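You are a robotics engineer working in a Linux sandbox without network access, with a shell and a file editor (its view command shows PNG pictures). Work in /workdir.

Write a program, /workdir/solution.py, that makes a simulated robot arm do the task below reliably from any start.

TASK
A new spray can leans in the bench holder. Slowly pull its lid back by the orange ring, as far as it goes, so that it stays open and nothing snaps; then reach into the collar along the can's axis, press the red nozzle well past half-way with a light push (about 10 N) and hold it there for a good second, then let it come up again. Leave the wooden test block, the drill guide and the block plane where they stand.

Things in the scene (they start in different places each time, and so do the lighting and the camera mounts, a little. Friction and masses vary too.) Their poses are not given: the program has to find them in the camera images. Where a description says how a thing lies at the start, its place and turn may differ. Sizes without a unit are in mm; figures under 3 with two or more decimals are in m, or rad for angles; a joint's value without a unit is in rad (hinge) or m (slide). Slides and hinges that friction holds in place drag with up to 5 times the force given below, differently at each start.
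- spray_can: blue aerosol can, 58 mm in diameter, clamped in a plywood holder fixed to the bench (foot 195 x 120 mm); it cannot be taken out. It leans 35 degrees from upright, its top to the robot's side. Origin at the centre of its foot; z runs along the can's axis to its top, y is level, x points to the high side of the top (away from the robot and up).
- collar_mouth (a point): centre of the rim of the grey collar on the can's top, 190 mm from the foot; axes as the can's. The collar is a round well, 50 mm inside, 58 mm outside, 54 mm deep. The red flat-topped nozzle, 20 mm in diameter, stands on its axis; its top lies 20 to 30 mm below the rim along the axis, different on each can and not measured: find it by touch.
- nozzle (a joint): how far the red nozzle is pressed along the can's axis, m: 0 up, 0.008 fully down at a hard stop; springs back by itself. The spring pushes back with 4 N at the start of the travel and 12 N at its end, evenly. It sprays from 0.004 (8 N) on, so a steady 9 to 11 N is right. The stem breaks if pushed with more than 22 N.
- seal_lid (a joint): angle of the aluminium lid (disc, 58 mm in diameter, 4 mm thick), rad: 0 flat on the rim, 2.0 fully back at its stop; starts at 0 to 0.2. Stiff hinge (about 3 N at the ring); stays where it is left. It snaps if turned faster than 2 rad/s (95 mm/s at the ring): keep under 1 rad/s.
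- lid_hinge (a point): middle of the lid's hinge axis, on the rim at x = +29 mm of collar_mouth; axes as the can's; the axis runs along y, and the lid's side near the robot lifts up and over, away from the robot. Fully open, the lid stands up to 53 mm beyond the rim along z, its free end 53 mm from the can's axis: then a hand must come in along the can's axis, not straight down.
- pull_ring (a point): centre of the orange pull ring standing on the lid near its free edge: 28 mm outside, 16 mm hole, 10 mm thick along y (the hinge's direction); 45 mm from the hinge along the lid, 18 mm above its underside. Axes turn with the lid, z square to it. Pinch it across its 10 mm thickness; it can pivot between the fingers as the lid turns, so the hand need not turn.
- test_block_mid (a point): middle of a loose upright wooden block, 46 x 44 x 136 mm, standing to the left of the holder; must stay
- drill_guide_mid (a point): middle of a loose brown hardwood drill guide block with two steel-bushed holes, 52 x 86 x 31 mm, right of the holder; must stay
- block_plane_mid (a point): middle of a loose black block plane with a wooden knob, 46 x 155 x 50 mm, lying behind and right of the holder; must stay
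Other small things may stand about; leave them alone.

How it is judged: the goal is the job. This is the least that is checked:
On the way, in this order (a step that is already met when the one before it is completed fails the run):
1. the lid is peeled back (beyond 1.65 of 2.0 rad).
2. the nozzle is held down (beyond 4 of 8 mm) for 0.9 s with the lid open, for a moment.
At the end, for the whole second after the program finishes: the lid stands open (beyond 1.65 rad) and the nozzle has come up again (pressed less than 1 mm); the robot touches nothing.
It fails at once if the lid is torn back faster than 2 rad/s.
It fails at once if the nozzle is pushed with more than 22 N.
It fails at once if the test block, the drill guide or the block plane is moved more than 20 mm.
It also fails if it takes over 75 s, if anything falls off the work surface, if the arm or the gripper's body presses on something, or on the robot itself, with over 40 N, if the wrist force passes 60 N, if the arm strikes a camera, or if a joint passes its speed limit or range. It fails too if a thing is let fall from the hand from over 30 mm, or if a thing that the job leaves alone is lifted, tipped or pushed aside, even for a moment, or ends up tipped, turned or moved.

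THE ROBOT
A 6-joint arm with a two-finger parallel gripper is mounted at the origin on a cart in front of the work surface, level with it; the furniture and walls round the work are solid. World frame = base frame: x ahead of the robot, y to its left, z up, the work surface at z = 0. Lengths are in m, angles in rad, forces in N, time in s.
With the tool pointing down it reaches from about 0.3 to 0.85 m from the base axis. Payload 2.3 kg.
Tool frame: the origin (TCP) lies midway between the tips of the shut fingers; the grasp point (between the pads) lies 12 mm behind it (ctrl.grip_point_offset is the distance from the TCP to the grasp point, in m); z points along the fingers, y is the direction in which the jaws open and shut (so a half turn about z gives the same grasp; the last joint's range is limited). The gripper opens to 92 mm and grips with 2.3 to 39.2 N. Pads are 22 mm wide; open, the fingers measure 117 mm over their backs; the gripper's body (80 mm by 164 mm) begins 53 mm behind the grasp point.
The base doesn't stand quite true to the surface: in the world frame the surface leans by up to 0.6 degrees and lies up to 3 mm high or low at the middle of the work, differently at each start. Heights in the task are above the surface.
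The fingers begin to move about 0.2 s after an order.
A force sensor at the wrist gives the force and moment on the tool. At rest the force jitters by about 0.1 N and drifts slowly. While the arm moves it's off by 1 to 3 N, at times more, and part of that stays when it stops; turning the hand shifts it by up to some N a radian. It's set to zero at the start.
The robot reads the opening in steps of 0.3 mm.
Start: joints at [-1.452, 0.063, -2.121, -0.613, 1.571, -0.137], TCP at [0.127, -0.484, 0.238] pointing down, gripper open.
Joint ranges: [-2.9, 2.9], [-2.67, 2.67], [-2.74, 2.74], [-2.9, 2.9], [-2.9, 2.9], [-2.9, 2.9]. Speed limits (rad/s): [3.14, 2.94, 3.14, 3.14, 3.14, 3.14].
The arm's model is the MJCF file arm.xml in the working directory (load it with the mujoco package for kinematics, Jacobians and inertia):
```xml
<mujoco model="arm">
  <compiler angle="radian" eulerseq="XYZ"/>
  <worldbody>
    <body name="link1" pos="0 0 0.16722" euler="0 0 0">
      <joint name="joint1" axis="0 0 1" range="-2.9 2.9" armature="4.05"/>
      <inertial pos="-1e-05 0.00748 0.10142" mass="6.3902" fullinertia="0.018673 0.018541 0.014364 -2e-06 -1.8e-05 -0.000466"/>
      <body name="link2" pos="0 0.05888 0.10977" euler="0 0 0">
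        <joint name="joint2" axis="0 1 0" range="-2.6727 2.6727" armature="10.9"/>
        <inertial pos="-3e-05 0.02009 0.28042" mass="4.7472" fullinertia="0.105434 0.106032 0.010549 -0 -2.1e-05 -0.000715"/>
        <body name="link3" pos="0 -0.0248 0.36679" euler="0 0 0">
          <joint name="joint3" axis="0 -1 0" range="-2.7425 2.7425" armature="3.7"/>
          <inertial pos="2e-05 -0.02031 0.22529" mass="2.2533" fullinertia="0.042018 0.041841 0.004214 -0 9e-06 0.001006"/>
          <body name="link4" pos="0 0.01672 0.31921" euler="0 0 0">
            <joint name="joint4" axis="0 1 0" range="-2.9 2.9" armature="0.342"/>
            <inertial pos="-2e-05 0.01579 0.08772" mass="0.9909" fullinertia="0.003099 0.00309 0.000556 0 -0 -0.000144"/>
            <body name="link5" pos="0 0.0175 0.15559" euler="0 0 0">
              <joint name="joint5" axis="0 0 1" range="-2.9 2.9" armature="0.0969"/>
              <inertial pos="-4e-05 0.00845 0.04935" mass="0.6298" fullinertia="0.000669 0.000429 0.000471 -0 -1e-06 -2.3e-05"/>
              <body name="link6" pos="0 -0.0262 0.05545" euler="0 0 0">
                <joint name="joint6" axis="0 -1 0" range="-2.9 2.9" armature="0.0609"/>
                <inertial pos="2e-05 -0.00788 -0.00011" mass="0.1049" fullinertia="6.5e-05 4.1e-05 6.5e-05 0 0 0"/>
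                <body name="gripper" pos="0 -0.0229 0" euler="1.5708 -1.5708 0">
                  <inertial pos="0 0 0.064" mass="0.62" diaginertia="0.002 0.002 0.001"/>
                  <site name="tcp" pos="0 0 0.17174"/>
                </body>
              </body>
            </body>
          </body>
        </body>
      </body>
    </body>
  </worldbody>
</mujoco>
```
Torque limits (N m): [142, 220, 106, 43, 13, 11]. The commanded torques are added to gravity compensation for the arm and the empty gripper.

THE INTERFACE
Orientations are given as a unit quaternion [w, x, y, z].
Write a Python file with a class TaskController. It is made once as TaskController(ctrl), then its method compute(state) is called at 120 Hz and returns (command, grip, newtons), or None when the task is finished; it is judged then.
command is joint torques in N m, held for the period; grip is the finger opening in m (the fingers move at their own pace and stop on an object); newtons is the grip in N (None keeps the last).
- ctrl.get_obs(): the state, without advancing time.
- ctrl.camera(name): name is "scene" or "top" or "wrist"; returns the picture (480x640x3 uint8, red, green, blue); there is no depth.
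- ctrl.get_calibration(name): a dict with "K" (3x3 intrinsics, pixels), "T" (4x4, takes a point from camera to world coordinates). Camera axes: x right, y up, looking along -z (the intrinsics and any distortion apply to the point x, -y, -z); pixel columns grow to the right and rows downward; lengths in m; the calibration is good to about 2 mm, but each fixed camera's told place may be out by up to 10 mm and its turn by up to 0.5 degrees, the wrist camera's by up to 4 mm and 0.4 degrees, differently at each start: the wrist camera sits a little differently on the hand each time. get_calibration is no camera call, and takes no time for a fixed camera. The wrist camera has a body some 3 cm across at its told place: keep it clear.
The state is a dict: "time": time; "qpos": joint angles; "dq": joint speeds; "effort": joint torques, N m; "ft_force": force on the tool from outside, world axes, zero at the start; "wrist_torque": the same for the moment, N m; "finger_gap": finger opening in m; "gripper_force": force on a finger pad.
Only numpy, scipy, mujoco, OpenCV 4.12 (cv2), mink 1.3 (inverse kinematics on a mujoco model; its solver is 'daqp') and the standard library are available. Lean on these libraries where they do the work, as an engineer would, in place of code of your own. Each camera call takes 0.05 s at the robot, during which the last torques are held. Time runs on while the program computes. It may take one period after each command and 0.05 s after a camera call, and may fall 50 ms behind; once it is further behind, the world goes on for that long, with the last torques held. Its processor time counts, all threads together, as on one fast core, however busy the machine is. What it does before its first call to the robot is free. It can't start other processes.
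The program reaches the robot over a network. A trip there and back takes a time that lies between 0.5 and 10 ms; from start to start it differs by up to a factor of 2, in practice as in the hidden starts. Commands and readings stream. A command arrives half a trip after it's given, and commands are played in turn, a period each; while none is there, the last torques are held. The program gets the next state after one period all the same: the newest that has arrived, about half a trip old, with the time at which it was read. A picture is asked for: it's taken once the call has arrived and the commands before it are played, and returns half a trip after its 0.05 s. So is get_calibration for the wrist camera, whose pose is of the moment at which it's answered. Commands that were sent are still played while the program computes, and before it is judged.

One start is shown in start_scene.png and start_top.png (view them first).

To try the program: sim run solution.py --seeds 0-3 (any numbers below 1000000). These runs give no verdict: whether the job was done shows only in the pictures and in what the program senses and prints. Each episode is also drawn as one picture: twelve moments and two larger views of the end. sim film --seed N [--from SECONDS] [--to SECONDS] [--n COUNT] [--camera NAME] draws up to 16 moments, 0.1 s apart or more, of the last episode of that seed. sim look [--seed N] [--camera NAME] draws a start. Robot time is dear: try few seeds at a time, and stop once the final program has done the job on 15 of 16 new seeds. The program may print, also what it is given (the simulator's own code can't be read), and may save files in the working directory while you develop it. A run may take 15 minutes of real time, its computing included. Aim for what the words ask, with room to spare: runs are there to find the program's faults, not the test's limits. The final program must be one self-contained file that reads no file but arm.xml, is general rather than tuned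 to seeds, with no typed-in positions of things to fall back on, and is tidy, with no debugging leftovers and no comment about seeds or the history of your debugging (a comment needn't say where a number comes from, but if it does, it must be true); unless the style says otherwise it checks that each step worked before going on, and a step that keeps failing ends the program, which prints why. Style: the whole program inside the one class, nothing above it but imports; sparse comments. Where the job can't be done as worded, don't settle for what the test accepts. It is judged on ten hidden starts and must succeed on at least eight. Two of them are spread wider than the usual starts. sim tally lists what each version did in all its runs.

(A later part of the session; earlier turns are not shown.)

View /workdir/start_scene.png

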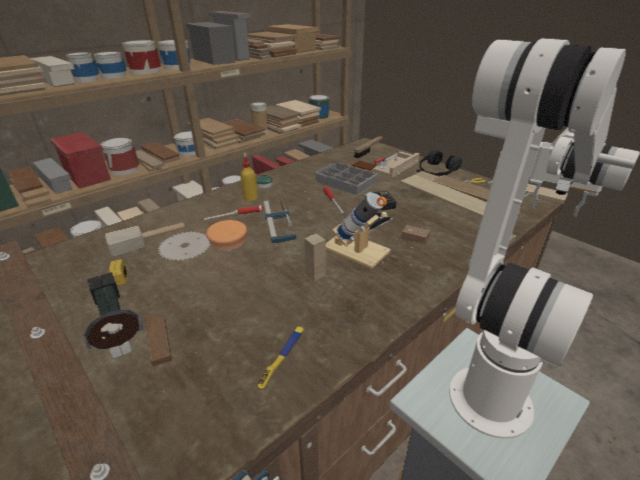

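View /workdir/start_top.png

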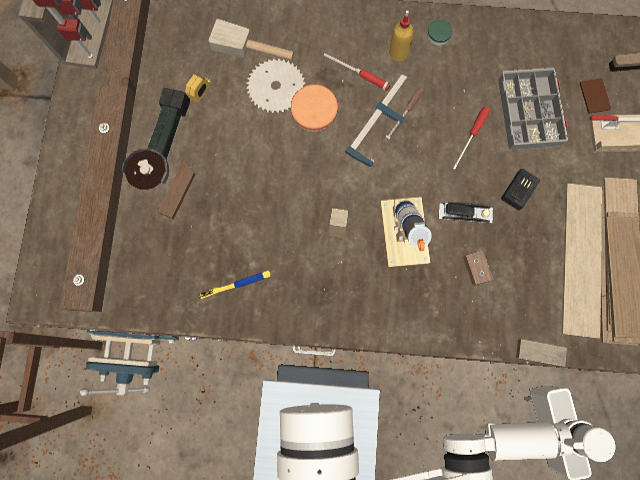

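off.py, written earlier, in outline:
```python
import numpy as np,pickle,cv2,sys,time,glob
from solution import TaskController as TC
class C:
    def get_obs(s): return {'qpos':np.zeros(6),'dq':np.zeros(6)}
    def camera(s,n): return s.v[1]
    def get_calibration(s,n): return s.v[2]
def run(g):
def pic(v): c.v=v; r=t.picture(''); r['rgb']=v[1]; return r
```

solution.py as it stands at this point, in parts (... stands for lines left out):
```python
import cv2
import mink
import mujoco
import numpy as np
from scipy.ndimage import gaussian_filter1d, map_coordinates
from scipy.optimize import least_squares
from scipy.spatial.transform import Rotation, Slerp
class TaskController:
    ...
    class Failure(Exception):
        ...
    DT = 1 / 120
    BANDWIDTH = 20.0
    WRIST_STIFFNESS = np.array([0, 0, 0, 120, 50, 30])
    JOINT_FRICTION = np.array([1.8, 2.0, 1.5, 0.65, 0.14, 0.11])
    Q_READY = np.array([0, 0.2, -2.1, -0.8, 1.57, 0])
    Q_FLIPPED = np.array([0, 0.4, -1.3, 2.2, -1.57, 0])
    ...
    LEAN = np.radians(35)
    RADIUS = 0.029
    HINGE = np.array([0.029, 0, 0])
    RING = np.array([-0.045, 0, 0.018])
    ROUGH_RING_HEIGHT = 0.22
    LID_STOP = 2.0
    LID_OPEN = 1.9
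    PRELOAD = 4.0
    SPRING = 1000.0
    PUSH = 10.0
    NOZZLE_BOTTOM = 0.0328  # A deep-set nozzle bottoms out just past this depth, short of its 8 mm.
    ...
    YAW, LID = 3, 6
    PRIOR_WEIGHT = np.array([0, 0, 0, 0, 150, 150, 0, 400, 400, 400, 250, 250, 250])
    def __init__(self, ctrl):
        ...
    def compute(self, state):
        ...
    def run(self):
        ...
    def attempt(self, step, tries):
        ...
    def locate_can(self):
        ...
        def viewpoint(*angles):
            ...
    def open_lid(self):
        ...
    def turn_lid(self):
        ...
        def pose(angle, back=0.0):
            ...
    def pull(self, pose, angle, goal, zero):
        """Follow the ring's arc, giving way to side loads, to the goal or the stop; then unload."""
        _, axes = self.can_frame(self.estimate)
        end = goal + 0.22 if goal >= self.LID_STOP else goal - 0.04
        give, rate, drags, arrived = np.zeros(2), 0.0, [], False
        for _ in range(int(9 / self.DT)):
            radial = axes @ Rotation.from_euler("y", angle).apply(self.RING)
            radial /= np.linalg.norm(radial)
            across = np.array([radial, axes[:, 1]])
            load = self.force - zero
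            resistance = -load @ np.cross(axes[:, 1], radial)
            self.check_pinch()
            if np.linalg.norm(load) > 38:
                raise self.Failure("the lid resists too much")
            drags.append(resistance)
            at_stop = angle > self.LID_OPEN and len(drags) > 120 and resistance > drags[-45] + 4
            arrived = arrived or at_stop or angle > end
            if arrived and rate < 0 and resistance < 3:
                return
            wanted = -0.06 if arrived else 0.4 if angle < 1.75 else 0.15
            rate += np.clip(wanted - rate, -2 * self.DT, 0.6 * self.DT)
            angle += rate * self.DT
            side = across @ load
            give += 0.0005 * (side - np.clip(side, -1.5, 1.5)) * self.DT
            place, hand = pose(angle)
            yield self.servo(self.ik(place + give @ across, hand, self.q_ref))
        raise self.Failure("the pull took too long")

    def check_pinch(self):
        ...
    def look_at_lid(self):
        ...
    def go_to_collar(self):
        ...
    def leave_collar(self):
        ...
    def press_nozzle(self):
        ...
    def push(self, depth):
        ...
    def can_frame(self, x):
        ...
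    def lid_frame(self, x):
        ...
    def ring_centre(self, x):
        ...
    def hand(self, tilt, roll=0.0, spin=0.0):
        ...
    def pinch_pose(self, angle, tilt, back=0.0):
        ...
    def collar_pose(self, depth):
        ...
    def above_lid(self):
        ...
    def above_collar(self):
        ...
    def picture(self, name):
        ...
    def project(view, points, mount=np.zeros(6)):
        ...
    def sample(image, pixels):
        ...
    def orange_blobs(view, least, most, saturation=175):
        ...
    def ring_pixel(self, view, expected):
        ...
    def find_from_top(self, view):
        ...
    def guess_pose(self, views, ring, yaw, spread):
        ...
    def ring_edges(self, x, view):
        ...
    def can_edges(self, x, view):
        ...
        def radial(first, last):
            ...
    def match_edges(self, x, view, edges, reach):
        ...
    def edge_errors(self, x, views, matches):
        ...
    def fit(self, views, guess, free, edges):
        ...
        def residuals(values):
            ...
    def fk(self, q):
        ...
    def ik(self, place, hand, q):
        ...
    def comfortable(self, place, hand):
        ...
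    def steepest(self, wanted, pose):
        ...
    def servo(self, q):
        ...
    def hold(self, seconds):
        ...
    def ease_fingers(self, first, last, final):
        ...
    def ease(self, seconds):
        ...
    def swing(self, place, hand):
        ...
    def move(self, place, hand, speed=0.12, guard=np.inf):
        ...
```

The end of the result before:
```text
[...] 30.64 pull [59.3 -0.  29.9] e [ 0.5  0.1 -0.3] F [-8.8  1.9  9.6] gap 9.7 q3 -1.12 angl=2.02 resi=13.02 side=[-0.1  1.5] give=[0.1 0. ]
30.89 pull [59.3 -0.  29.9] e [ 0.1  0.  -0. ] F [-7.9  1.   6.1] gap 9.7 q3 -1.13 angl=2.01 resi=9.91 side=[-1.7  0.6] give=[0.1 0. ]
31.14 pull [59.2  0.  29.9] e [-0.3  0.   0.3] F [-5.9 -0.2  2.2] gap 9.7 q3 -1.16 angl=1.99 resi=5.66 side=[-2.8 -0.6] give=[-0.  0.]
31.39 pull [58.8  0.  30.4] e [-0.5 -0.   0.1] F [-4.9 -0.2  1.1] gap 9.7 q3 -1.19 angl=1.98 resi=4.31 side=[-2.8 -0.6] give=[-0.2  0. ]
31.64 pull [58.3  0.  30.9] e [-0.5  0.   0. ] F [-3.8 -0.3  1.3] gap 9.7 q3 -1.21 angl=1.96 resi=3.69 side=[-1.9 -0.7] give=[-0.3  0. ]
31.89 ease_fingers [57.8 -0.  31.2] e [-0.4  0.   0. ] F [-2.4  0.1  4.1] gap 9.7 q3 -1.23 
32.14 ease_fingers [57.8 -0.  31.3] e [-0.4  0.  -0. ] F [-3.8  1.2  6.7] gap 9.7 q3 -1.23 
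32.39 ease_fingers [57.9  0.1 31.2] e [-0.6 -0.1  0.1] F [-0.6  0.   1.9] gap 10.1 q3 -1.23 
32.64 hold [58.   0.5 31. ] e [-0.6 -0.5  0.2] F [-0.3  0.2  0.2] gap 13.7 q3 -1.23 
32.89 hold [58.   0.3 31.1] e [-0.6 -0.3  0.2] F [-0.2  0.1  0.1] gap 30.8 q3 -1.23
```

```bash
cd /workdir; python3 - <<'E'
s=open('solution.py').read()
def rep(a,b):
    global s
    assert s.count(a)==1,a
    s=s.replace(a,b)
rep("        give, rate, drags, arrived = np.zeros(2), 0.0, [], False\n","        give, rate, drags, arrived = np.zeros(2), 0.0, [], False\n        furthest = None\n")
rep("            resistance = -load @ np.cross(axes[:, 1], radial)\n","            ahead = np.cross(axes[:, 1], radial)\n            resistance = -load @ ahead\n")
rep('''            if arrived and rate < 0 and resistance < 3:
                return
''','''            here, _ = self.fk(self.state["qpos"])
            if rate >= 0:
                furthest = here
            elif resistance < 3 or (furthest - here) @ ahead > 0.00015:
                return
''')
open('solution.py','w').write(s)
E
sed -n 1,290p solution.py; cat solution.py wrap.txt > dev.py; sim run dev.py --seeds 26
```

```text
import cv2
import mink
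import mujoco
import numpy as np
from scipy.ndimage import gaussian_filter1d, map_coordinates
from scipy.optimize import least_squares
from scipy.spatial.transform import Rotation, Slerp


class TaskController:
    """Opens the spray can's lid and presses its nozzle. Steps are generators of commands."""

    class Failure(Exception):
        pass

    DT = 1 / 120
    BANDWIDTH = 20.0
    WRIST_STIFFNESS = np.array([0, 0, 0, 120, 50, 30])
    JOINT_FRICTION = np.array([1.8, 2.0, 1.5, 0.65, 0.14, 0.11])
    Q_READY = np.array([0, 0.2, -2.1, -0.8, 1.57, 0])
    Q_FLIPPED = np.array([0, 0.4, -1.3, 2.2, -1.57, 0])

    # The can's frame has its origin at the collar's mouth, the lid's at the hinge.
    LEAN = np.radians(35)
    RADIUS = 0.029
    HINGE = np.array([0.029, 0, 0])
    RING = np.array([-0.045, 0, 0.018])
    ROUGH_RING_HEIGHT = 0.22
    LID_STOP = 2.0
    LID_OPEN = 1.9
    PRELOAD = 4.0
    SPRING = 1000.0
    PUSH = 10.0
    NOZZLE_BOTTOM = 0.0328  # A deep-set nozzle bottoms out just past this depth, short of its 8 mm.

    # Estimate: mouth (3), yaw, lean errors (2), lid angle, camera mount shift (3) and turn (3).
    YAW, LID = 3, 6
    PRIOR_WEIGHT = np.array([0, 0, 0, 0, 150, 150, 0, 400, 400, 400, 250, 250, 250])

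    def __init__(self, ctrl):
        cv2.setNumThreads(1)
        self.ctrl = ctrl
        self.model = mujoco.MjModel.from_xml_path("arm.xml")
        self.model.opt.gravity[:] = 0
        self.data = mujoco.MjData(self.model)
        self.config = mink.Configuration(self.model)
        self.task = mink.FrameTask("tcp", "site", position_cost=1.0, orientation_cost=0.3)
        self.state = ctrl.get_obs()
        self.q_ref = np.array(self.state["qpos"])
        self.v_ref = np.zeros(6)
        self.integral = np.zeros(6)
        self.force = np.zeros(3)
        self.grip, self.newtons = 0.09, 28.0
        self.flipped = False
        self.estimate = np.zeros(13)
        self.steps = self.run()

    def compute(self, state):
        self.state = state
        self.force = 0.7 * self.force + 0.3 * np.asarray(state["ft_force"])
        try:
            return next(self.steps, None)
        except self.Failure as why:
            print("Stopped:", why)
            return None

    # ---- The job ----

    def run(self):
        yield from self.attempt(self.locate_can, 2)
        yield from self.open_lid()
        yield from self.go_to_collar()
        try:
            yield from self.attempt(self.press_nozzle, 2)
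        except self.Failure:
            yield from self.leave_collar()
            raise
        yield from self.leave_collar()
        yield from self.look_at_lid()
        if self.estimate[self.LID] < self.LID_OPEN:
            raise self.Failure("the lid did not stay open")
        print("Done.")

    def attempt(self, step, tries):
        for _ in range(tries - 1):
            try:
                return (yield from step())
            except self.Failure as why:
                print("Trying again:", why)
        yield from step()

    def locate_can(self):
        if not self.estimate.any():
            self.estimate = self.find_from_top(self.picture("top"))
            yield from self.hold(0.1)
        ring = self.ring_centre(self.estimate)
        views, pixels = [], []

        def viewpoint(*angles):
            hand = self.hand(*angles)
            return ring - hand @ [0.015, 0, 0.065], hand

        for angles in [(0, -0.4, 1.3), (0.1,), (0, 0.4, -1.3), (self.steepest(-0.4, viewpoint),)]:
            yield from self.swing(*viewpoint(*angles))
            yield from self.hold(0.25)
            views.append(self.picture("wrist"))
            pixels.append(self.ring_pixel(views[-1], ring))
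        ring = least_squares(lambda p: np.ravel([self.project(v, p) for v in views])
                             - np.ravel(pixels), ring).x
        yield from self.hold(0.05)
        guess, _ = self.guess_pose(views[:3], ring, self.estimate[self.YAW], 0.25)
        self.estimate = yield from self.fit(views, guess, list(range(13)), self.can_edges)
        print(f"Mouth at {self.estimate[:3].round(4)}, yaw {self.estimate[self.YAW]:.3f}, "
              f"lid at {self.estimate[self.LID]:.2f} rad.")

    def open_lid(self):
        for _ in range(4):
            yield from self.turn_lid()
            yield from self.look_at_lid()
            if self.estimate[self.LID] > self.LID_OPEN:
                return
        raise self.Failure("the lid would not open fully")

    def turn_lid(self):
        """One pull of about half the way; the hand turns with the lid, or the ring would creep out."""
        start = self.estimate[self.LID]
        goal = (start + self.LID_STOP) / 2 if start < 0.7 else self.LID_STOP
        last = self.steepest(0.45, lambda tilt: self.pinch_pose(goal, tilt + 0.1, back=0.05))
        first = self.steepest(last - (goal - start), lambda tilt: self.pinch_pose(start, tilt, back=0.04))

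        def pose(angle, back=0.0):
            return self.pinch_pose(angle, first + (last - first) * (angle - start) / (goal - start), back)

        self.grip = 0.034
        yield from self.move(*pose(start, back=0.04))
        try:
            yield from self.move(*pose(start), speed=0.04, guard=10)
            zero = self.force
            yield from self.ease_fingers(0.018, 0.004, 0.0)
            yield from self.pull(pose, start, goal, zero)
        except self.Failure as why:
            print("Pull cut short:", why)
        gap = self.state["finger_gap"]
        yield from self.ease_fingers(gap - 0.004, gap + 0.006, 0.05)
        place, hand = self.fk(self.q_ref)
        yield from self.move(place - 0.045 * hand[:, 2], hand)

    def pull(self, pose, angle, goal, zero):
        """Follow the ring's arc, giving way to side loads, to the goal or the stop; then unload."""
        _, axes = self.can_frame(self.estimate)
        end = goal + 0.22 if goal >= self.LID_STOP else goal - 0.04
        give, rate, drags, arrived = np.zeros(2), 0.0, [], False
        furthest = None
        for _ in range(int(9 / self.DT)):
            radial = axes @ Rotation.from_euler("y", angle).apply(self.RING)
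            radial /= np.linalg.norm(radial)
            across = np.array([radial, axes[:, 1]])
            load = self.force - zero
            ahead = np.cross(axes[:, 1], radial)
            resistance = -load @ ahead
            self.check_pinch()
            if np.linalg.norm(load) > 38:
                raise self.Failure("the lid resists too much")
            drags.append(resistance)
            at_stop = angle > self.LID_OPEN and len(drags) > 120 and resistance > drags[-45] + 4
            arrived = arrived or at_stop or angle > end
            here, _ = self.fk(self.state["qpos"])
            if rate >= 0:
                furthest = here
            elif resistance < 3 or (furthest - here) @ ahead > 0.00015:
                return
            wanted = -0.06 if arrived else 0.4 if angle < 1.75 else 0.15
            rate += np.clip(wanted - rate, -2 * self.DT, 0.6 * self.DT)
            angle += rate * self.DT
            side = across @ load
            give += 0.0005 * (side - np.clip(side, -1.5, 1.5)) * self.DT
            place, hand = pose(angle)
            yield self.servo(self.ik(place + give @ across, hand, self.q_ref))
        raise self.Failure("the pull took too long")

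    def check_pinch(self):
        if not 0.006 < self.state["finger_gap"] < 0.014:
            raise self.Failure("the ring is not between the fingers")

    def look_at_lid(self):
        yield from self.hold(0.25)
        view = self.picture("wrist")
        trials = np.tile(self.estimate, (44, 1))
        trials[:, self.LID] = np.linspace(0, 2.15, len(trials))
        arc = self.project(view, np.array([self.ring_centre(t) for t in trials]), self.estimate[7:])
        blobs = self.orange_blobs(view, 150, 5000)
        misses = np.linalg.norm(arc[:, None] - blobs, axis=2).min(axis=1, initial=np.inf)
        if misses.min() > 20:
            raise self.Failure("the ring is not seen on its arc")
        self.estimate = yield from self.fit([view], trials[misses.argmin()], [self.LID], self.ring_edges)
        print(f"Lid seen at {self.estimate[self.LID]:.2f} rad.")

    def go_to_collar(self):
        # Near the base the elbow cannot fold enough; the wrist then reaches back from beyond the can.
        self.flipped = not self.comfortable(*self.collar_pose(-0.012))
        self.grip = 0.0
        if self.flipped:
            yield from self.move(*self.above_lid())
            yield from self.swing(*self.above_collar())
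            yield from self.hold(0.3)
        else:
            yield from self.move(*self.above_collar())
        yield from self.move(*self.collar_pose(-0.012), speed=0.08, guard=10)

    def leave_collar(self):
        yield from self.move(*self.above_collar())
        self.grip = 0.05
        travel = self.swing if self.flipped else self.move
        self.flipped = False
        yield from travel(*self.above_lid())

    def press_nozzle(self):
        try:
            yield from self.move(*self.collar_pose(0.014), speed=0.03, guard=6)
            yield from self.hold(0.4)
            yield from self.push(0.014)
        except self.Failure:
            yield from self.move(*self.collar_pose(-0.012), speed=0.03)
            raise
        yield from self.move(*self.collar_pose(-0.012), speed=0.03)

    def push(self, depth):
        """Feel for the nozzle, then press it, judging by both the force and the spring's travel."""
        axis = self.can_frame(self.estimate)[1][:, 2]
        zero = self.force
        touch, speed, held = None, 0.0, []
        for _ in range(int(11 / self.DT)):
            load = self.force - zero
            felt = load @ axis
            reached = (self.estimate[:3] - self.fk(self.state["qpos"])[0]) @ axis
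            if np.linalg.norm(load) > 17:
                raise self.Failure("the hand met something hard in the collar")
            if reached > 0.041:
                raise self.Failure("no nozzle was felt")
            if felt < 0.7 * self.PRELOAD or touch is None:
                touch = reached
            travel = reached - touch
            push = max(felt, (felt + self.PRELOAD + self.SPRING * travel) / 2)
            down = travel > 0.0048 or (reached > self.NOZZLE_BOTTOM and travel > 0.0036)
            held = held + [(felt, travel)] if down and abs(push - self.PUSH) < 1.1 else []
            if len(held) * self.DT > 1.6:
                felt, travel = np.mean(held, axis=0)
                print(f"Nozzle felt {1000 * touch:.1f} mm below the rim, held {1000 * travel:.1f} mm down "
                      f"with {felt:.1f} N" + ("." if travel > 0.0048 else "; it bottoms out there."))
                return
            limit = 0.005 if reached < 0.031 else 0.002
            wanted = np.clip(2.5 * (self.PUSH - push) / self.SPRING, -limit, limit)
            speed += 0.2 * (wanted - speed)
            depth += speed * self.DT
            yield self.servo(self.ik(*self.collar_pose(depth), self.q_ref))
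        raise self.Failure("the nozzle did not stay pressed")

    # ---- Geometry ----

    def can_frame(self, x):
        return x[:3], Rotation.from_euler("ZYX", x[3:6] - [0, self.LEAN, 0]).as_matrix()

    def lid_frame(self, x):
        mouth, axes = self.can_frame(x)
        return mouth + axes @ self.HINGE, axes @ cv2.Rodrigues(np.array([0, x[self.LID], 0]))[0]

    def ring_centre(self, x):
        hinge, axes = self.lid_frame(x)
        return hinge + axes @ self.RING

    def hand(self, tilt, roll=0.0, spin=0.0):
        """Tool axes with the jaws along the hinge; a positive tilt leans the wrist away."""
        turn = Rotation.from_euler("ZYX", [self.estimate[self.YAW], tilt, roll])
        return (turn * Rotation.from_euler("ZX", [spin, np.pi])).as_matrix()

    def pinch_pose(self, angle, tilt, back=0.0):
        # The tips go only 6 mm past the ring's centre, so that their corners clear the lid.
        x = self.estimate.copy()
        x[self.LID] = angle
        hand = self.hand(tilt)
        return self.ring_centre(x) + (0.006 - back) * hand[:, 2], hand

    def collar_pose(self, depth):
        # Slightly to the robot's side of the axis, so that the gripper's body clears the open lid;
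        # more so with the wrist flipped, when the body's thicker side faces the lid.
        shift, lean, spin = (0.0025, 0.09, np.pi) if self.flipped else (0.001, 0.025, 0.0)
        mouth, axes = self.can_frame(self.estimate)
        return mouth - axes @ [shift, 0, depth], self.hand(-self.LEAN - lean, spin=spin)

    def above_lid(self):
seed 26: ran (45.98 s, 0.23 s of it while the program computed)
  peaks (forces smoothed over 0.04 s; joint_speed as a share of its limit): {'wrist_N': 13.36, 'joint_speed': 0.47}
  printed:
    Mouth at [0.6176 0.006  0.2027], yaw 0.436, lid at 0.17 rad.
    Lid seen at 1.08 rad.
    Lid seen at 2.01 rad.
    Nozzle felt 24.9 mm below the rim, held 6.0 mm down with 9.6 N.
    Lid seen at 2.00 rad.
    Done.
    d/r_617_5.pkl [0.6176, 0.006, 0.2027, 0.4359, 0.0004, -0.0041, 1.9953, 0.0005, 0.0039, 0.0005, -0.0004, -0.0033, 0.003]
seed 26 drawn, picture: /workdir/pics/film_21_26.png
1 run
```

```bash
cd /workdir; python3 - <<'E'
s=open('solution.py').read()
a="        first = self.steepest(last - (goal - start), lambda tilt: self.pinch_pose(start, tilt, back=0.04))\n"
assert a in s
s=s.replace(a,"        first = self.steepest(max(last - (goal - start), -0.65),\n                              lambda tilt: self.pinch_pose(start, tilt, back=0.04))\n")
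open('solution.py','w').write(s)
E
cat > spd.py <<'E'
from off import *
for f in sys.argv[1:]:
    V,L,x=pickle.load(open(f,'rb')); P=np.array([t.fk(l[1]['qpos'])[0] for l in L]); T=np.array([l[1]['time'] for l in L])
    g=np.array([bool({'pull','ease_fingers'}&set(l[0])) and l[1]['finger_gap']<.012 for l in L]); v=np.linalg.norm(P[3:]-P[:-3],axis=1)/np.maximum(T[3:]-T[:-3],1e-3)
    free=[np.linalg.norm(l[3]) for l in L if not {'pull','ease_fingers','press_nozzle'}&set(l[0])]
    print(f,'max mm/s on ring',(v[g[3:]].max()*1e3).round(1),'max free force',np.max(free).round(1))
E
python3 spd.py d/r_617_5.pkl d/r_615_21.pkl d/r_452_-91.pkl d/r_448_-18.pkl d/r_512_177.pkl; sim run solution.py --seeds 1000-1004
```

```text
d/r_617_5.pkl max mm/s on ring 31.8 max free force 3.2
d/r_615_21.pkl max mm/s on ring 20.7 max free force 2.9
d/r_452_-91.pkl max mm/s on ring 24.9 max free force 3.2
d/r_448_-18.pkl max mm/s on ring 24.8 max free force 3.3
d/r_512_177.pkl max mm/s on ring 20.1 max free force 4.6
seed 1000: ran (45.11 s)
  peaks (forces smoothed over 0.04 s; joint_speed as a share of its limit): {'wrist_N': 16.57, 'joint_speed': 0.64}
  printed:
    Mouth at [0.522  0.0149 0.2031], yaw -0.291, lid at 0.14 rad.
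    Lid seen at 1.06 rad.
    Lid seen at 1.99 rad.
    Nozzle felt 21.8 mm below the rim, held 6.0 mm down with 9.6 N.
    Lid seen at 1.98 rad.
    Done.
seed 1001: ran (46.0 s, 0.05 s of it while the program computed)
  peaks (forces smoothed over 0.04 s; joint_speed as a share of its limit): {'wrist_N': 15.95, 'joint_speed': 0.48}
  printed:
    Mouth at [ 0.5057 -0.2142  0.2027], yaw 0.224, lid at 0.19 rad.
    Lid seen at 1.08 rad.
    Lid seen at 2.00 rad.
    Nozzle felt 23.0 mm below the rim, held 6.1 mm down with 9.5 N.
    Lid seen at 2.00 rad.
    Done.
seed 1002: ran (50.34 s)
  peaks (forces smoothed over 0.04 s; joint_speed as a share of its limit): {'wrist_N': 20.21, 'joint_speed': 0.52}
  printed:
    Mouth at [ 0.4758 -0.0964  0.2065], yaw -0.123, lid at 0.16 rad.
    Lid seen at 1.07 rad.
    Lid seen at 2.00 rad.
    Nozzle felt 19.7 mm below the rim, held 5.9 mm down with 9.6 N.
    Lid seen at 2.01 rad.
    Done.
seed 1003: ran (52.84 s)
  peaks (forces smoothed over 0.04 s; joint_speed as a share of its limit): {'wrist_N': 22.26, 'joint_speed': 0.53}
  printed:
    Mouth at [0.4462 0.0221 0.206 ], yaw 0.360, lid at 0.12 rad.
    Lid seen at 1.01 rad.
    Lid seen at 2.00 rad.
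    Nozzle felt 25.1 mm below the rim, held 6.0 mm down with 9.6 N.
    Lid seen at 1.98 rad.
    Done.
seed 1004: ran (46.29 s)
  peaks (forces smoothed over 0.04 s; joint_speed as a share of its limit): {'wrist_N': 14.07, 'joint_speed': 0.55}
  printed:
    Mouth at [ 0.5865 -0.049   0.2039], yaw 0.039, lid at 0.15 rad.
    Lid seen at 1.10 rad.
    Lid seen at 2.00 rad.
    Nozzle felt 27.2 mm below the rim, held 5.9 mm down with 9.6 N.
    Lid seen at 2.00 rad.
    Done.
seed 1000 drawn, picture: /workdir/pics/film_26_1000.png
seed 1001 drawn, picture: /workdir/pics/film_26_1001.png
seed 1002 drawn, picture: /workdir/pics/film_26_1002.png
seed 1003 drawn, picture: /workdir/pics/film_26_1003.png
seed 1004 drawn, picture: /workdir/pics/film_26_1004.png
5 run
```

View /workdir/pics/film_26_1003.png

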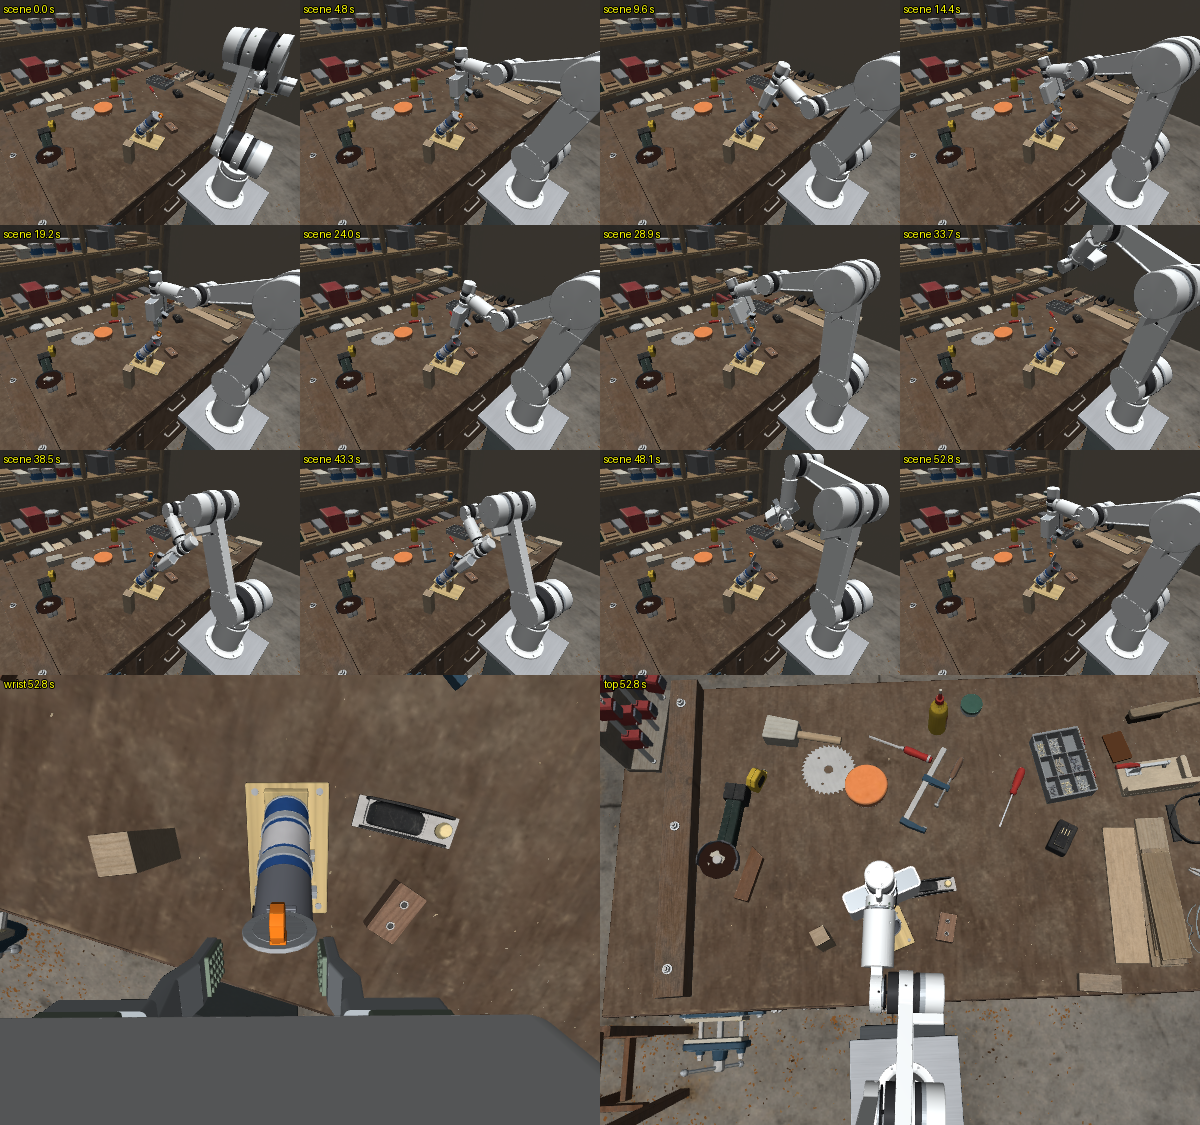

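```bash
cd /workdir; sim run solution.py --seeds 1005-1010 | grep -v -e drawn -e printed
```

```text
seed 1005: ran (46.98 s)
  peaks (forces smoothed over 0.04 s; joint_speed as a share of its limit): {'wrist_N': 16.96, 'joint_speed': 0.61}
    Mouth at [0.5288 0.1398 0.2044], yaw 0.062, lid at 0.05 rad.
    Lid seen at 0.99 rad.
    Lid seen at 1.99 rad.
    Nozzle felt 26.8 mm below the rim, held 5.9 mm down with 9.6 N.
    Lid seen at 1.98 rad.
    Done.
seed 1006: ran (44.98 s)
  peaks (forces smoothed over 0.04 s; joint_speed as a share of its limit): {'wrist_N': 12.81, 'joint_speed': 0.65}
    Mouth at [ 0.5088 -0.0598  0.2052], yaw -0.462, lid at 0.19 rad.
    Lid seen at 1.08 rad.
    Lid seen at 2.00 rad.
    Nozzle felt 23.5 mm below the rim, held 6.0 mm down with 9.5 N.
    Lid seen at 1.99 rad.
    Done.
seed 1007: ran (46.35 s, 0.05 s of it while the program computed)
  peaks (forces smoothed over 0.04 s; joint_speed as a share of its limit): {'wrist_N': 13.16, 'joint_speed': 0.66}
    Mouth at [0.4888 0.1363 0.2034], yaw -0.078, lid at 0.06 rad.
    Lid seen at 1.01 rad.
    Lid seen at 2.00 rad.
    Nozzle felt 25.8 mm below the rim, held 6.0 mm down with 9.5 N.
    Lid seen at 1.98 rad.
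    Done.
seed 1008: ran (51.78 s)
  peaks (forces smoothed over 0.04 s; joint_speed as a share of its limit): {'wrist_N': 13.93, 'joint_speed': 0.52}
    Mouth at [0.4809 0.0497 0.2073], yaw 0.194, lid at 0.07 rad.
    Lid seen at 1.04 rad.
    Lid seen at 2.00 rad.
    Nozzle felt 23.7 mm below the rim, held 5.9 mm down with 9.6 N.
    Lid seen at 2.01 rad.
    Done.
seed 1009: ran (46.64 s)
  peaks (forces smoothed over 0.04 s; joint_speed as a share of its limit): {'wrist_N': 16.59, 'joint_speed': 0.65}
    Mouth at [ 0.4997 -0.1647  0.2039], yaw -0.407, lid at 0.11 rad.
    Lid seen at 1.06 rad.
    Lid seen at 1.99 rad.
    Nozzle felt 27.3 mm below the rim, held 6.0 mm down with 9.6 N.
    Lid seen at 1.99 rad.
    Done.
seed 1010: ran (53.77 s)
  peaks (forces smoothed over 0.04 s; joint_speed as a share of its limit): {'wrist_N': 14.27, 'joint_speed': 0.53}
    Mouth at [0.4579 0.0914 0.2072], yaw 0.621, lid at 0.03 rad.
    Lid seen at 1.02 rad.
    Lid seen at 1.99 rad.
    Nozzle felt 26.7 mm below the rim, held 6.0 mm down with 9.5 N.
    Lid seen at 1.98 rad.
    Done.
6 run
```

```bash
cd /workdir; sim run solution.py --seeds 1011-1015 | grep -v -e drawn -e printed; sim tally solution.py; python3 -c "
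import cv2,glob,numpy as np
T=[]
for s in range(1000,1016):
    im=cv2.imread(glob.glob('pics/film_*_%d.png'%s)[0]); a=im[80:190,90:220]; b=im[530:640,990:1120]
    T.append(np.hstack([np.vstack([a,b]),cv2.resize(im[675:1020,:600],(330,220),interpolation=cv2.INTER_AREA)]))
cv2.imwrite('d/x.png',np.vstack([np.hstack(T[i:i+4]) for i in range(0,16,4)]))"; grep -n -i -e seed -e pickle -e 'open(' solution.py
```

View /workdir/d/x.png

```text
seed 1011: ran (44.73 s)
  peaks (forces smoothed over 0.04 s; joint_speed as a share of its limit): {'wrist_N': 28.99, 'joint_speed': 0.48}
    Mouth at [ 0.581  -0.0839  0.2061], yaw -0.382, lid at 0.05 rad.
    Lid seen at 1.03 rad.
    Lid seen at 1.89 rad.
    Pull cut short: the hand touched something on its way
    Lid seen at 1.88 rad.
    Lid seen at 1.87 rad.
    Stopped: the lid would not open fully
seed 1012: ran (45.62 s)
  peaks (forces smoothed over 0.04 s; joint_speed as a share of its limit): {'wrist_N': 18.1, 'joint_speed': 0.58}
    Mouth at [0.5587 0.0136 0.2076], yaw 0.205, lid at 0.08 rad.
    Lid seen at 1.05 rad.
    Lid seen at 2.00 rad.
    Nozzle felt 22.6 mm below the rim, held 6.0 mm down with 9.6 N.
    Lid seen at 1.99 rad.
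    Done.
seed 1013: ran (47.04 s)
  peaks (forces smoothed over 0.04 s; joint_speed as a share of its limit): {'wrist_N': 14.42, 'joint_speed': 0.53}
    Mouth at [ 0.5945 -0.1115  0.2019], yaw -0.134, lid at 0.13 rad.
    Lid seen at 1.08 rad.
    Lid seen at 2.00 rad.
    Nozzle felt 28.9 mm below the rim, held 4.8 mm down with 10.0 N; it bottoms out there.
    Lid seen at 1.99 rad.
    Done.
seed 1014: ran (45.92 s)
  peaks (forces smoothed over 0.04 s; joint_speed as a share of its limit): {'wrist_N': 16.44, 'joint_speed': 0.58}
    Mouth at [0.5461 0.1224 0.2029], yaw 0.424, lid at 0.20 rad.
    Lid seen at 1.11 rad.
    Lid seen at 2.00 rad.
    Nozzle felt 24.9 mm below the rim, held 5.9 mm down with 9.7 N.
    Lid seen at 2.00 rad.
    Done.
seed 1015: ran (46.25 s)
  peaks (forces smoothed over 0.04 s; joint_speed as a share of its limit): {'wrist_N': 16.85, 'joint_speed': 0.55}
    Mouth at [0.5771 0.1368 0.2077], yaw 0.062, lid at 0.04 rad.
    Lid seen at 0.95 rad.
    Lid seen at 2.00 rad.
    Nozzle felt 25.8 mm below the rim, held 5.9 mm down with 9.7 N.
    Lid seen at 1.98 rad.
    Done.
5 run
version 1, probe0.py: 3 runs, on seeds 0-2; peak wrist force 0 N, highest fall 0 mm, largest shift of a thing to be left alone 0 mm
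version 2, probe1.py: 3 runs, on seeds 0-2; peak wrist force 0 N, highest fall 0 mm, largest shift of a thing to be left alone 0 mm
version 3, probe1.py: 2 runs, on seeds 0-1; peak wrist force 1 N, highest fall 0 mm, largest shift of a thing to be left alone 0 mm
version 4, dev.py: 1 runs, on seeds 0; peak wrist force 21 N, highest fall 0 mm, largest shift of a thing to be left alone 0 mm
version 5, dev.py: 2 runs, on seeds 20,22; peak wrist force 27 N, highest fall 0 mm, largest shift of a thing to be left alone 0 mm
version 6, dev.py: 2 runs, on seeds 1,20; peak wrist force 1 N, highest fall 0 mm, largest shift of a thing to be left alone 0 mm
version 7, dev.py: 2 runs, on seeds 1,20; peak wrist force 25 N, highest fall 0 mm, largest shift of a thing to be left alone 0 mm
version 8, dev.py: 1 runs, on seeds 20; peak wrist force 22 N, highest fall 0 mm, largest shift of a thing to be left alone 0 mm
version 9, exp.py: 1 runs, on seeds 0; peak wrist force 16 N, highest fall 0 mm, largest shift of a thing to be left alone 0 mm
version 10, dev.py: 3 runs, on seeds 7,22,26; peak wrist force 20 N, highest fall 0 mm, largest shift of a thing to be left alone 0 mm
version 11, dev.py: 1 runs, on seeds 26; peak wrist force 13 N, highest fall 0 mm, largest shift of a thing to be left alone 0 mm
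version 12, solution.py as it stands: 16 runs, on seeds 1000-1015; peak wrist force 29 N, highest fall 0 mm, largest shift of a thing to be left alone 0 mm
```

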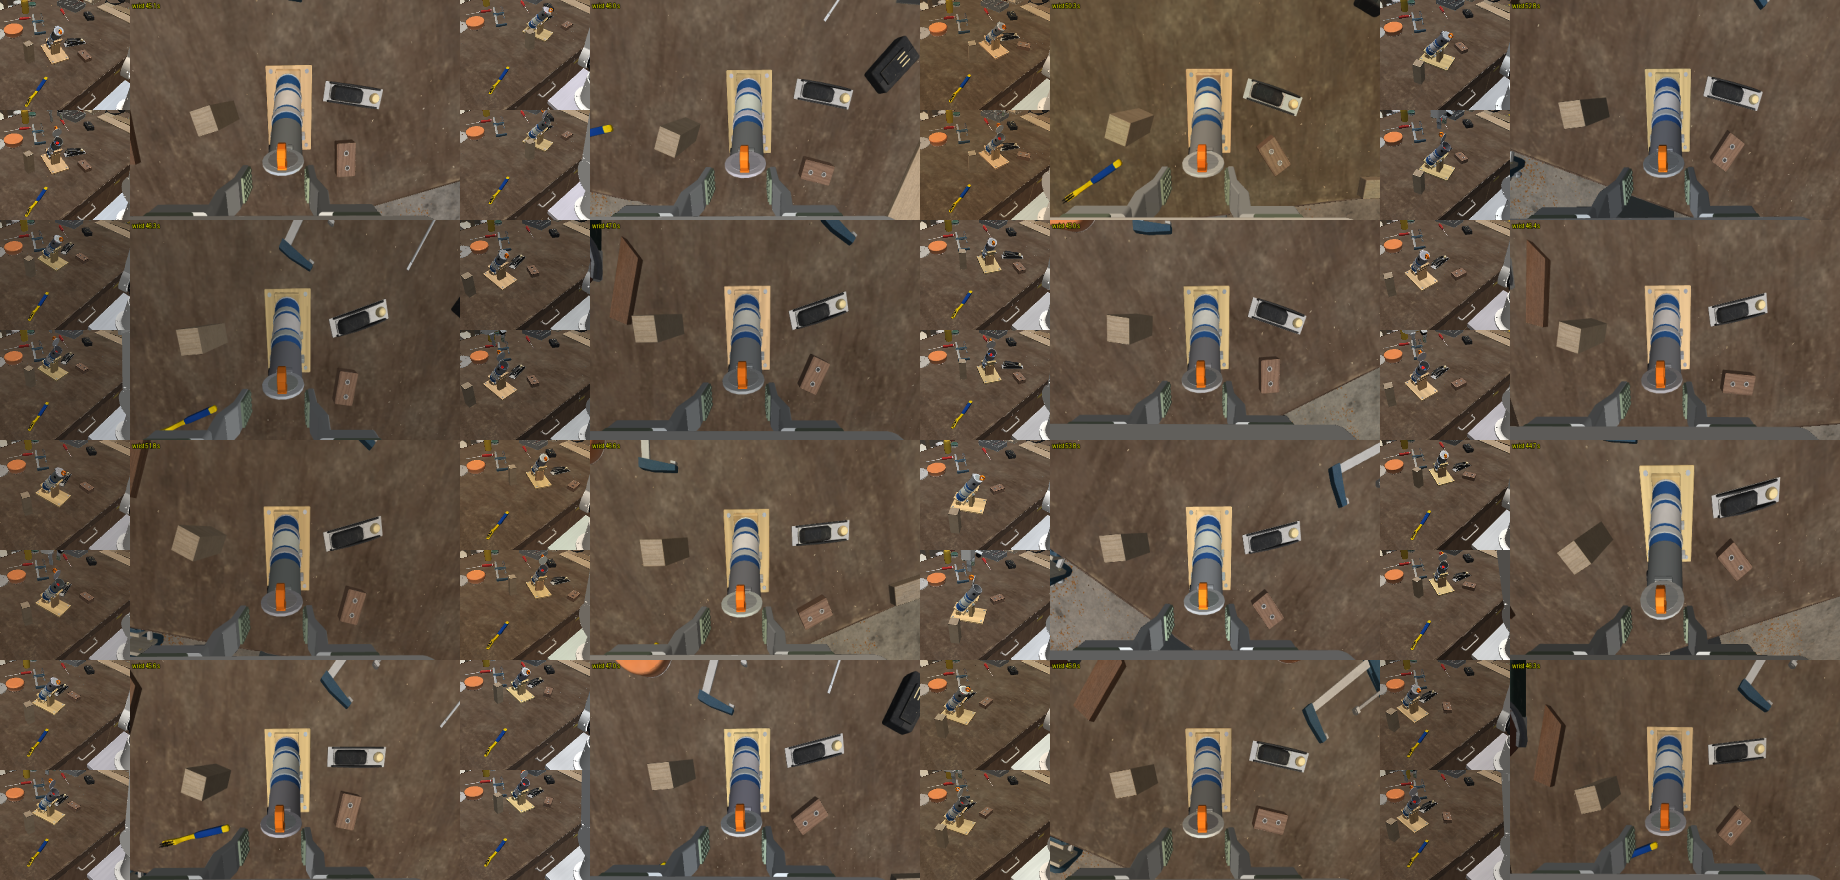

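```bash
cd /workdir; sim film --seed 1011 --from 26 --to 33.5 --n 6 --camera wrist | tee /tmp/o; cp $(awk '{print $2}' /tmp/o) d/x.png
```

View /workdir/d/x.png

```text
picture: /workdir/pics/part_3_1011.png
```

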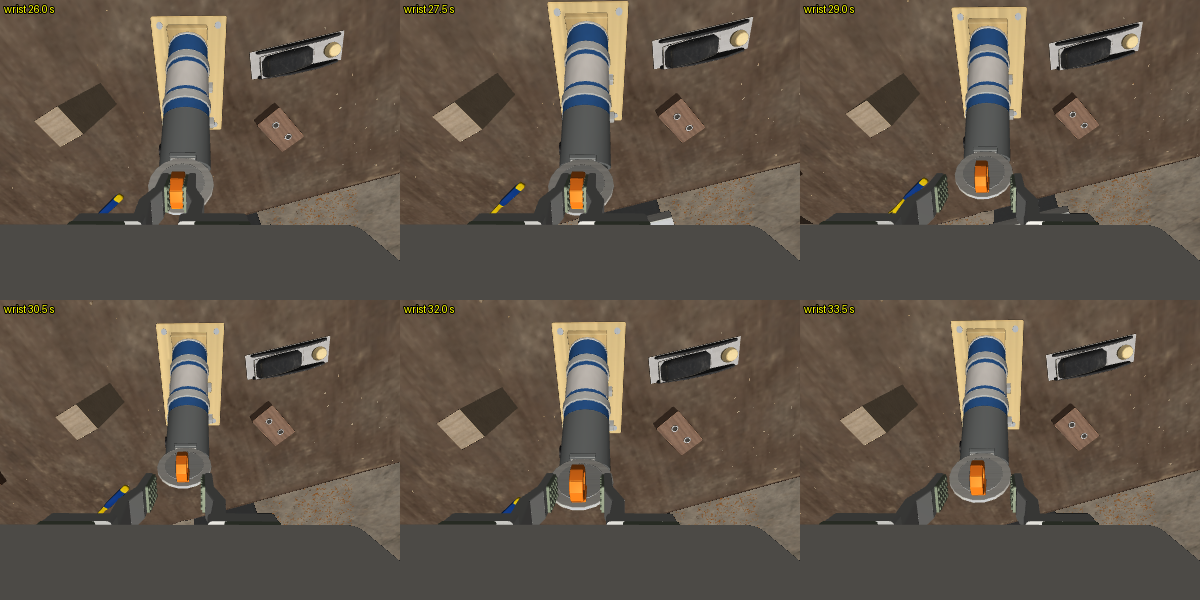

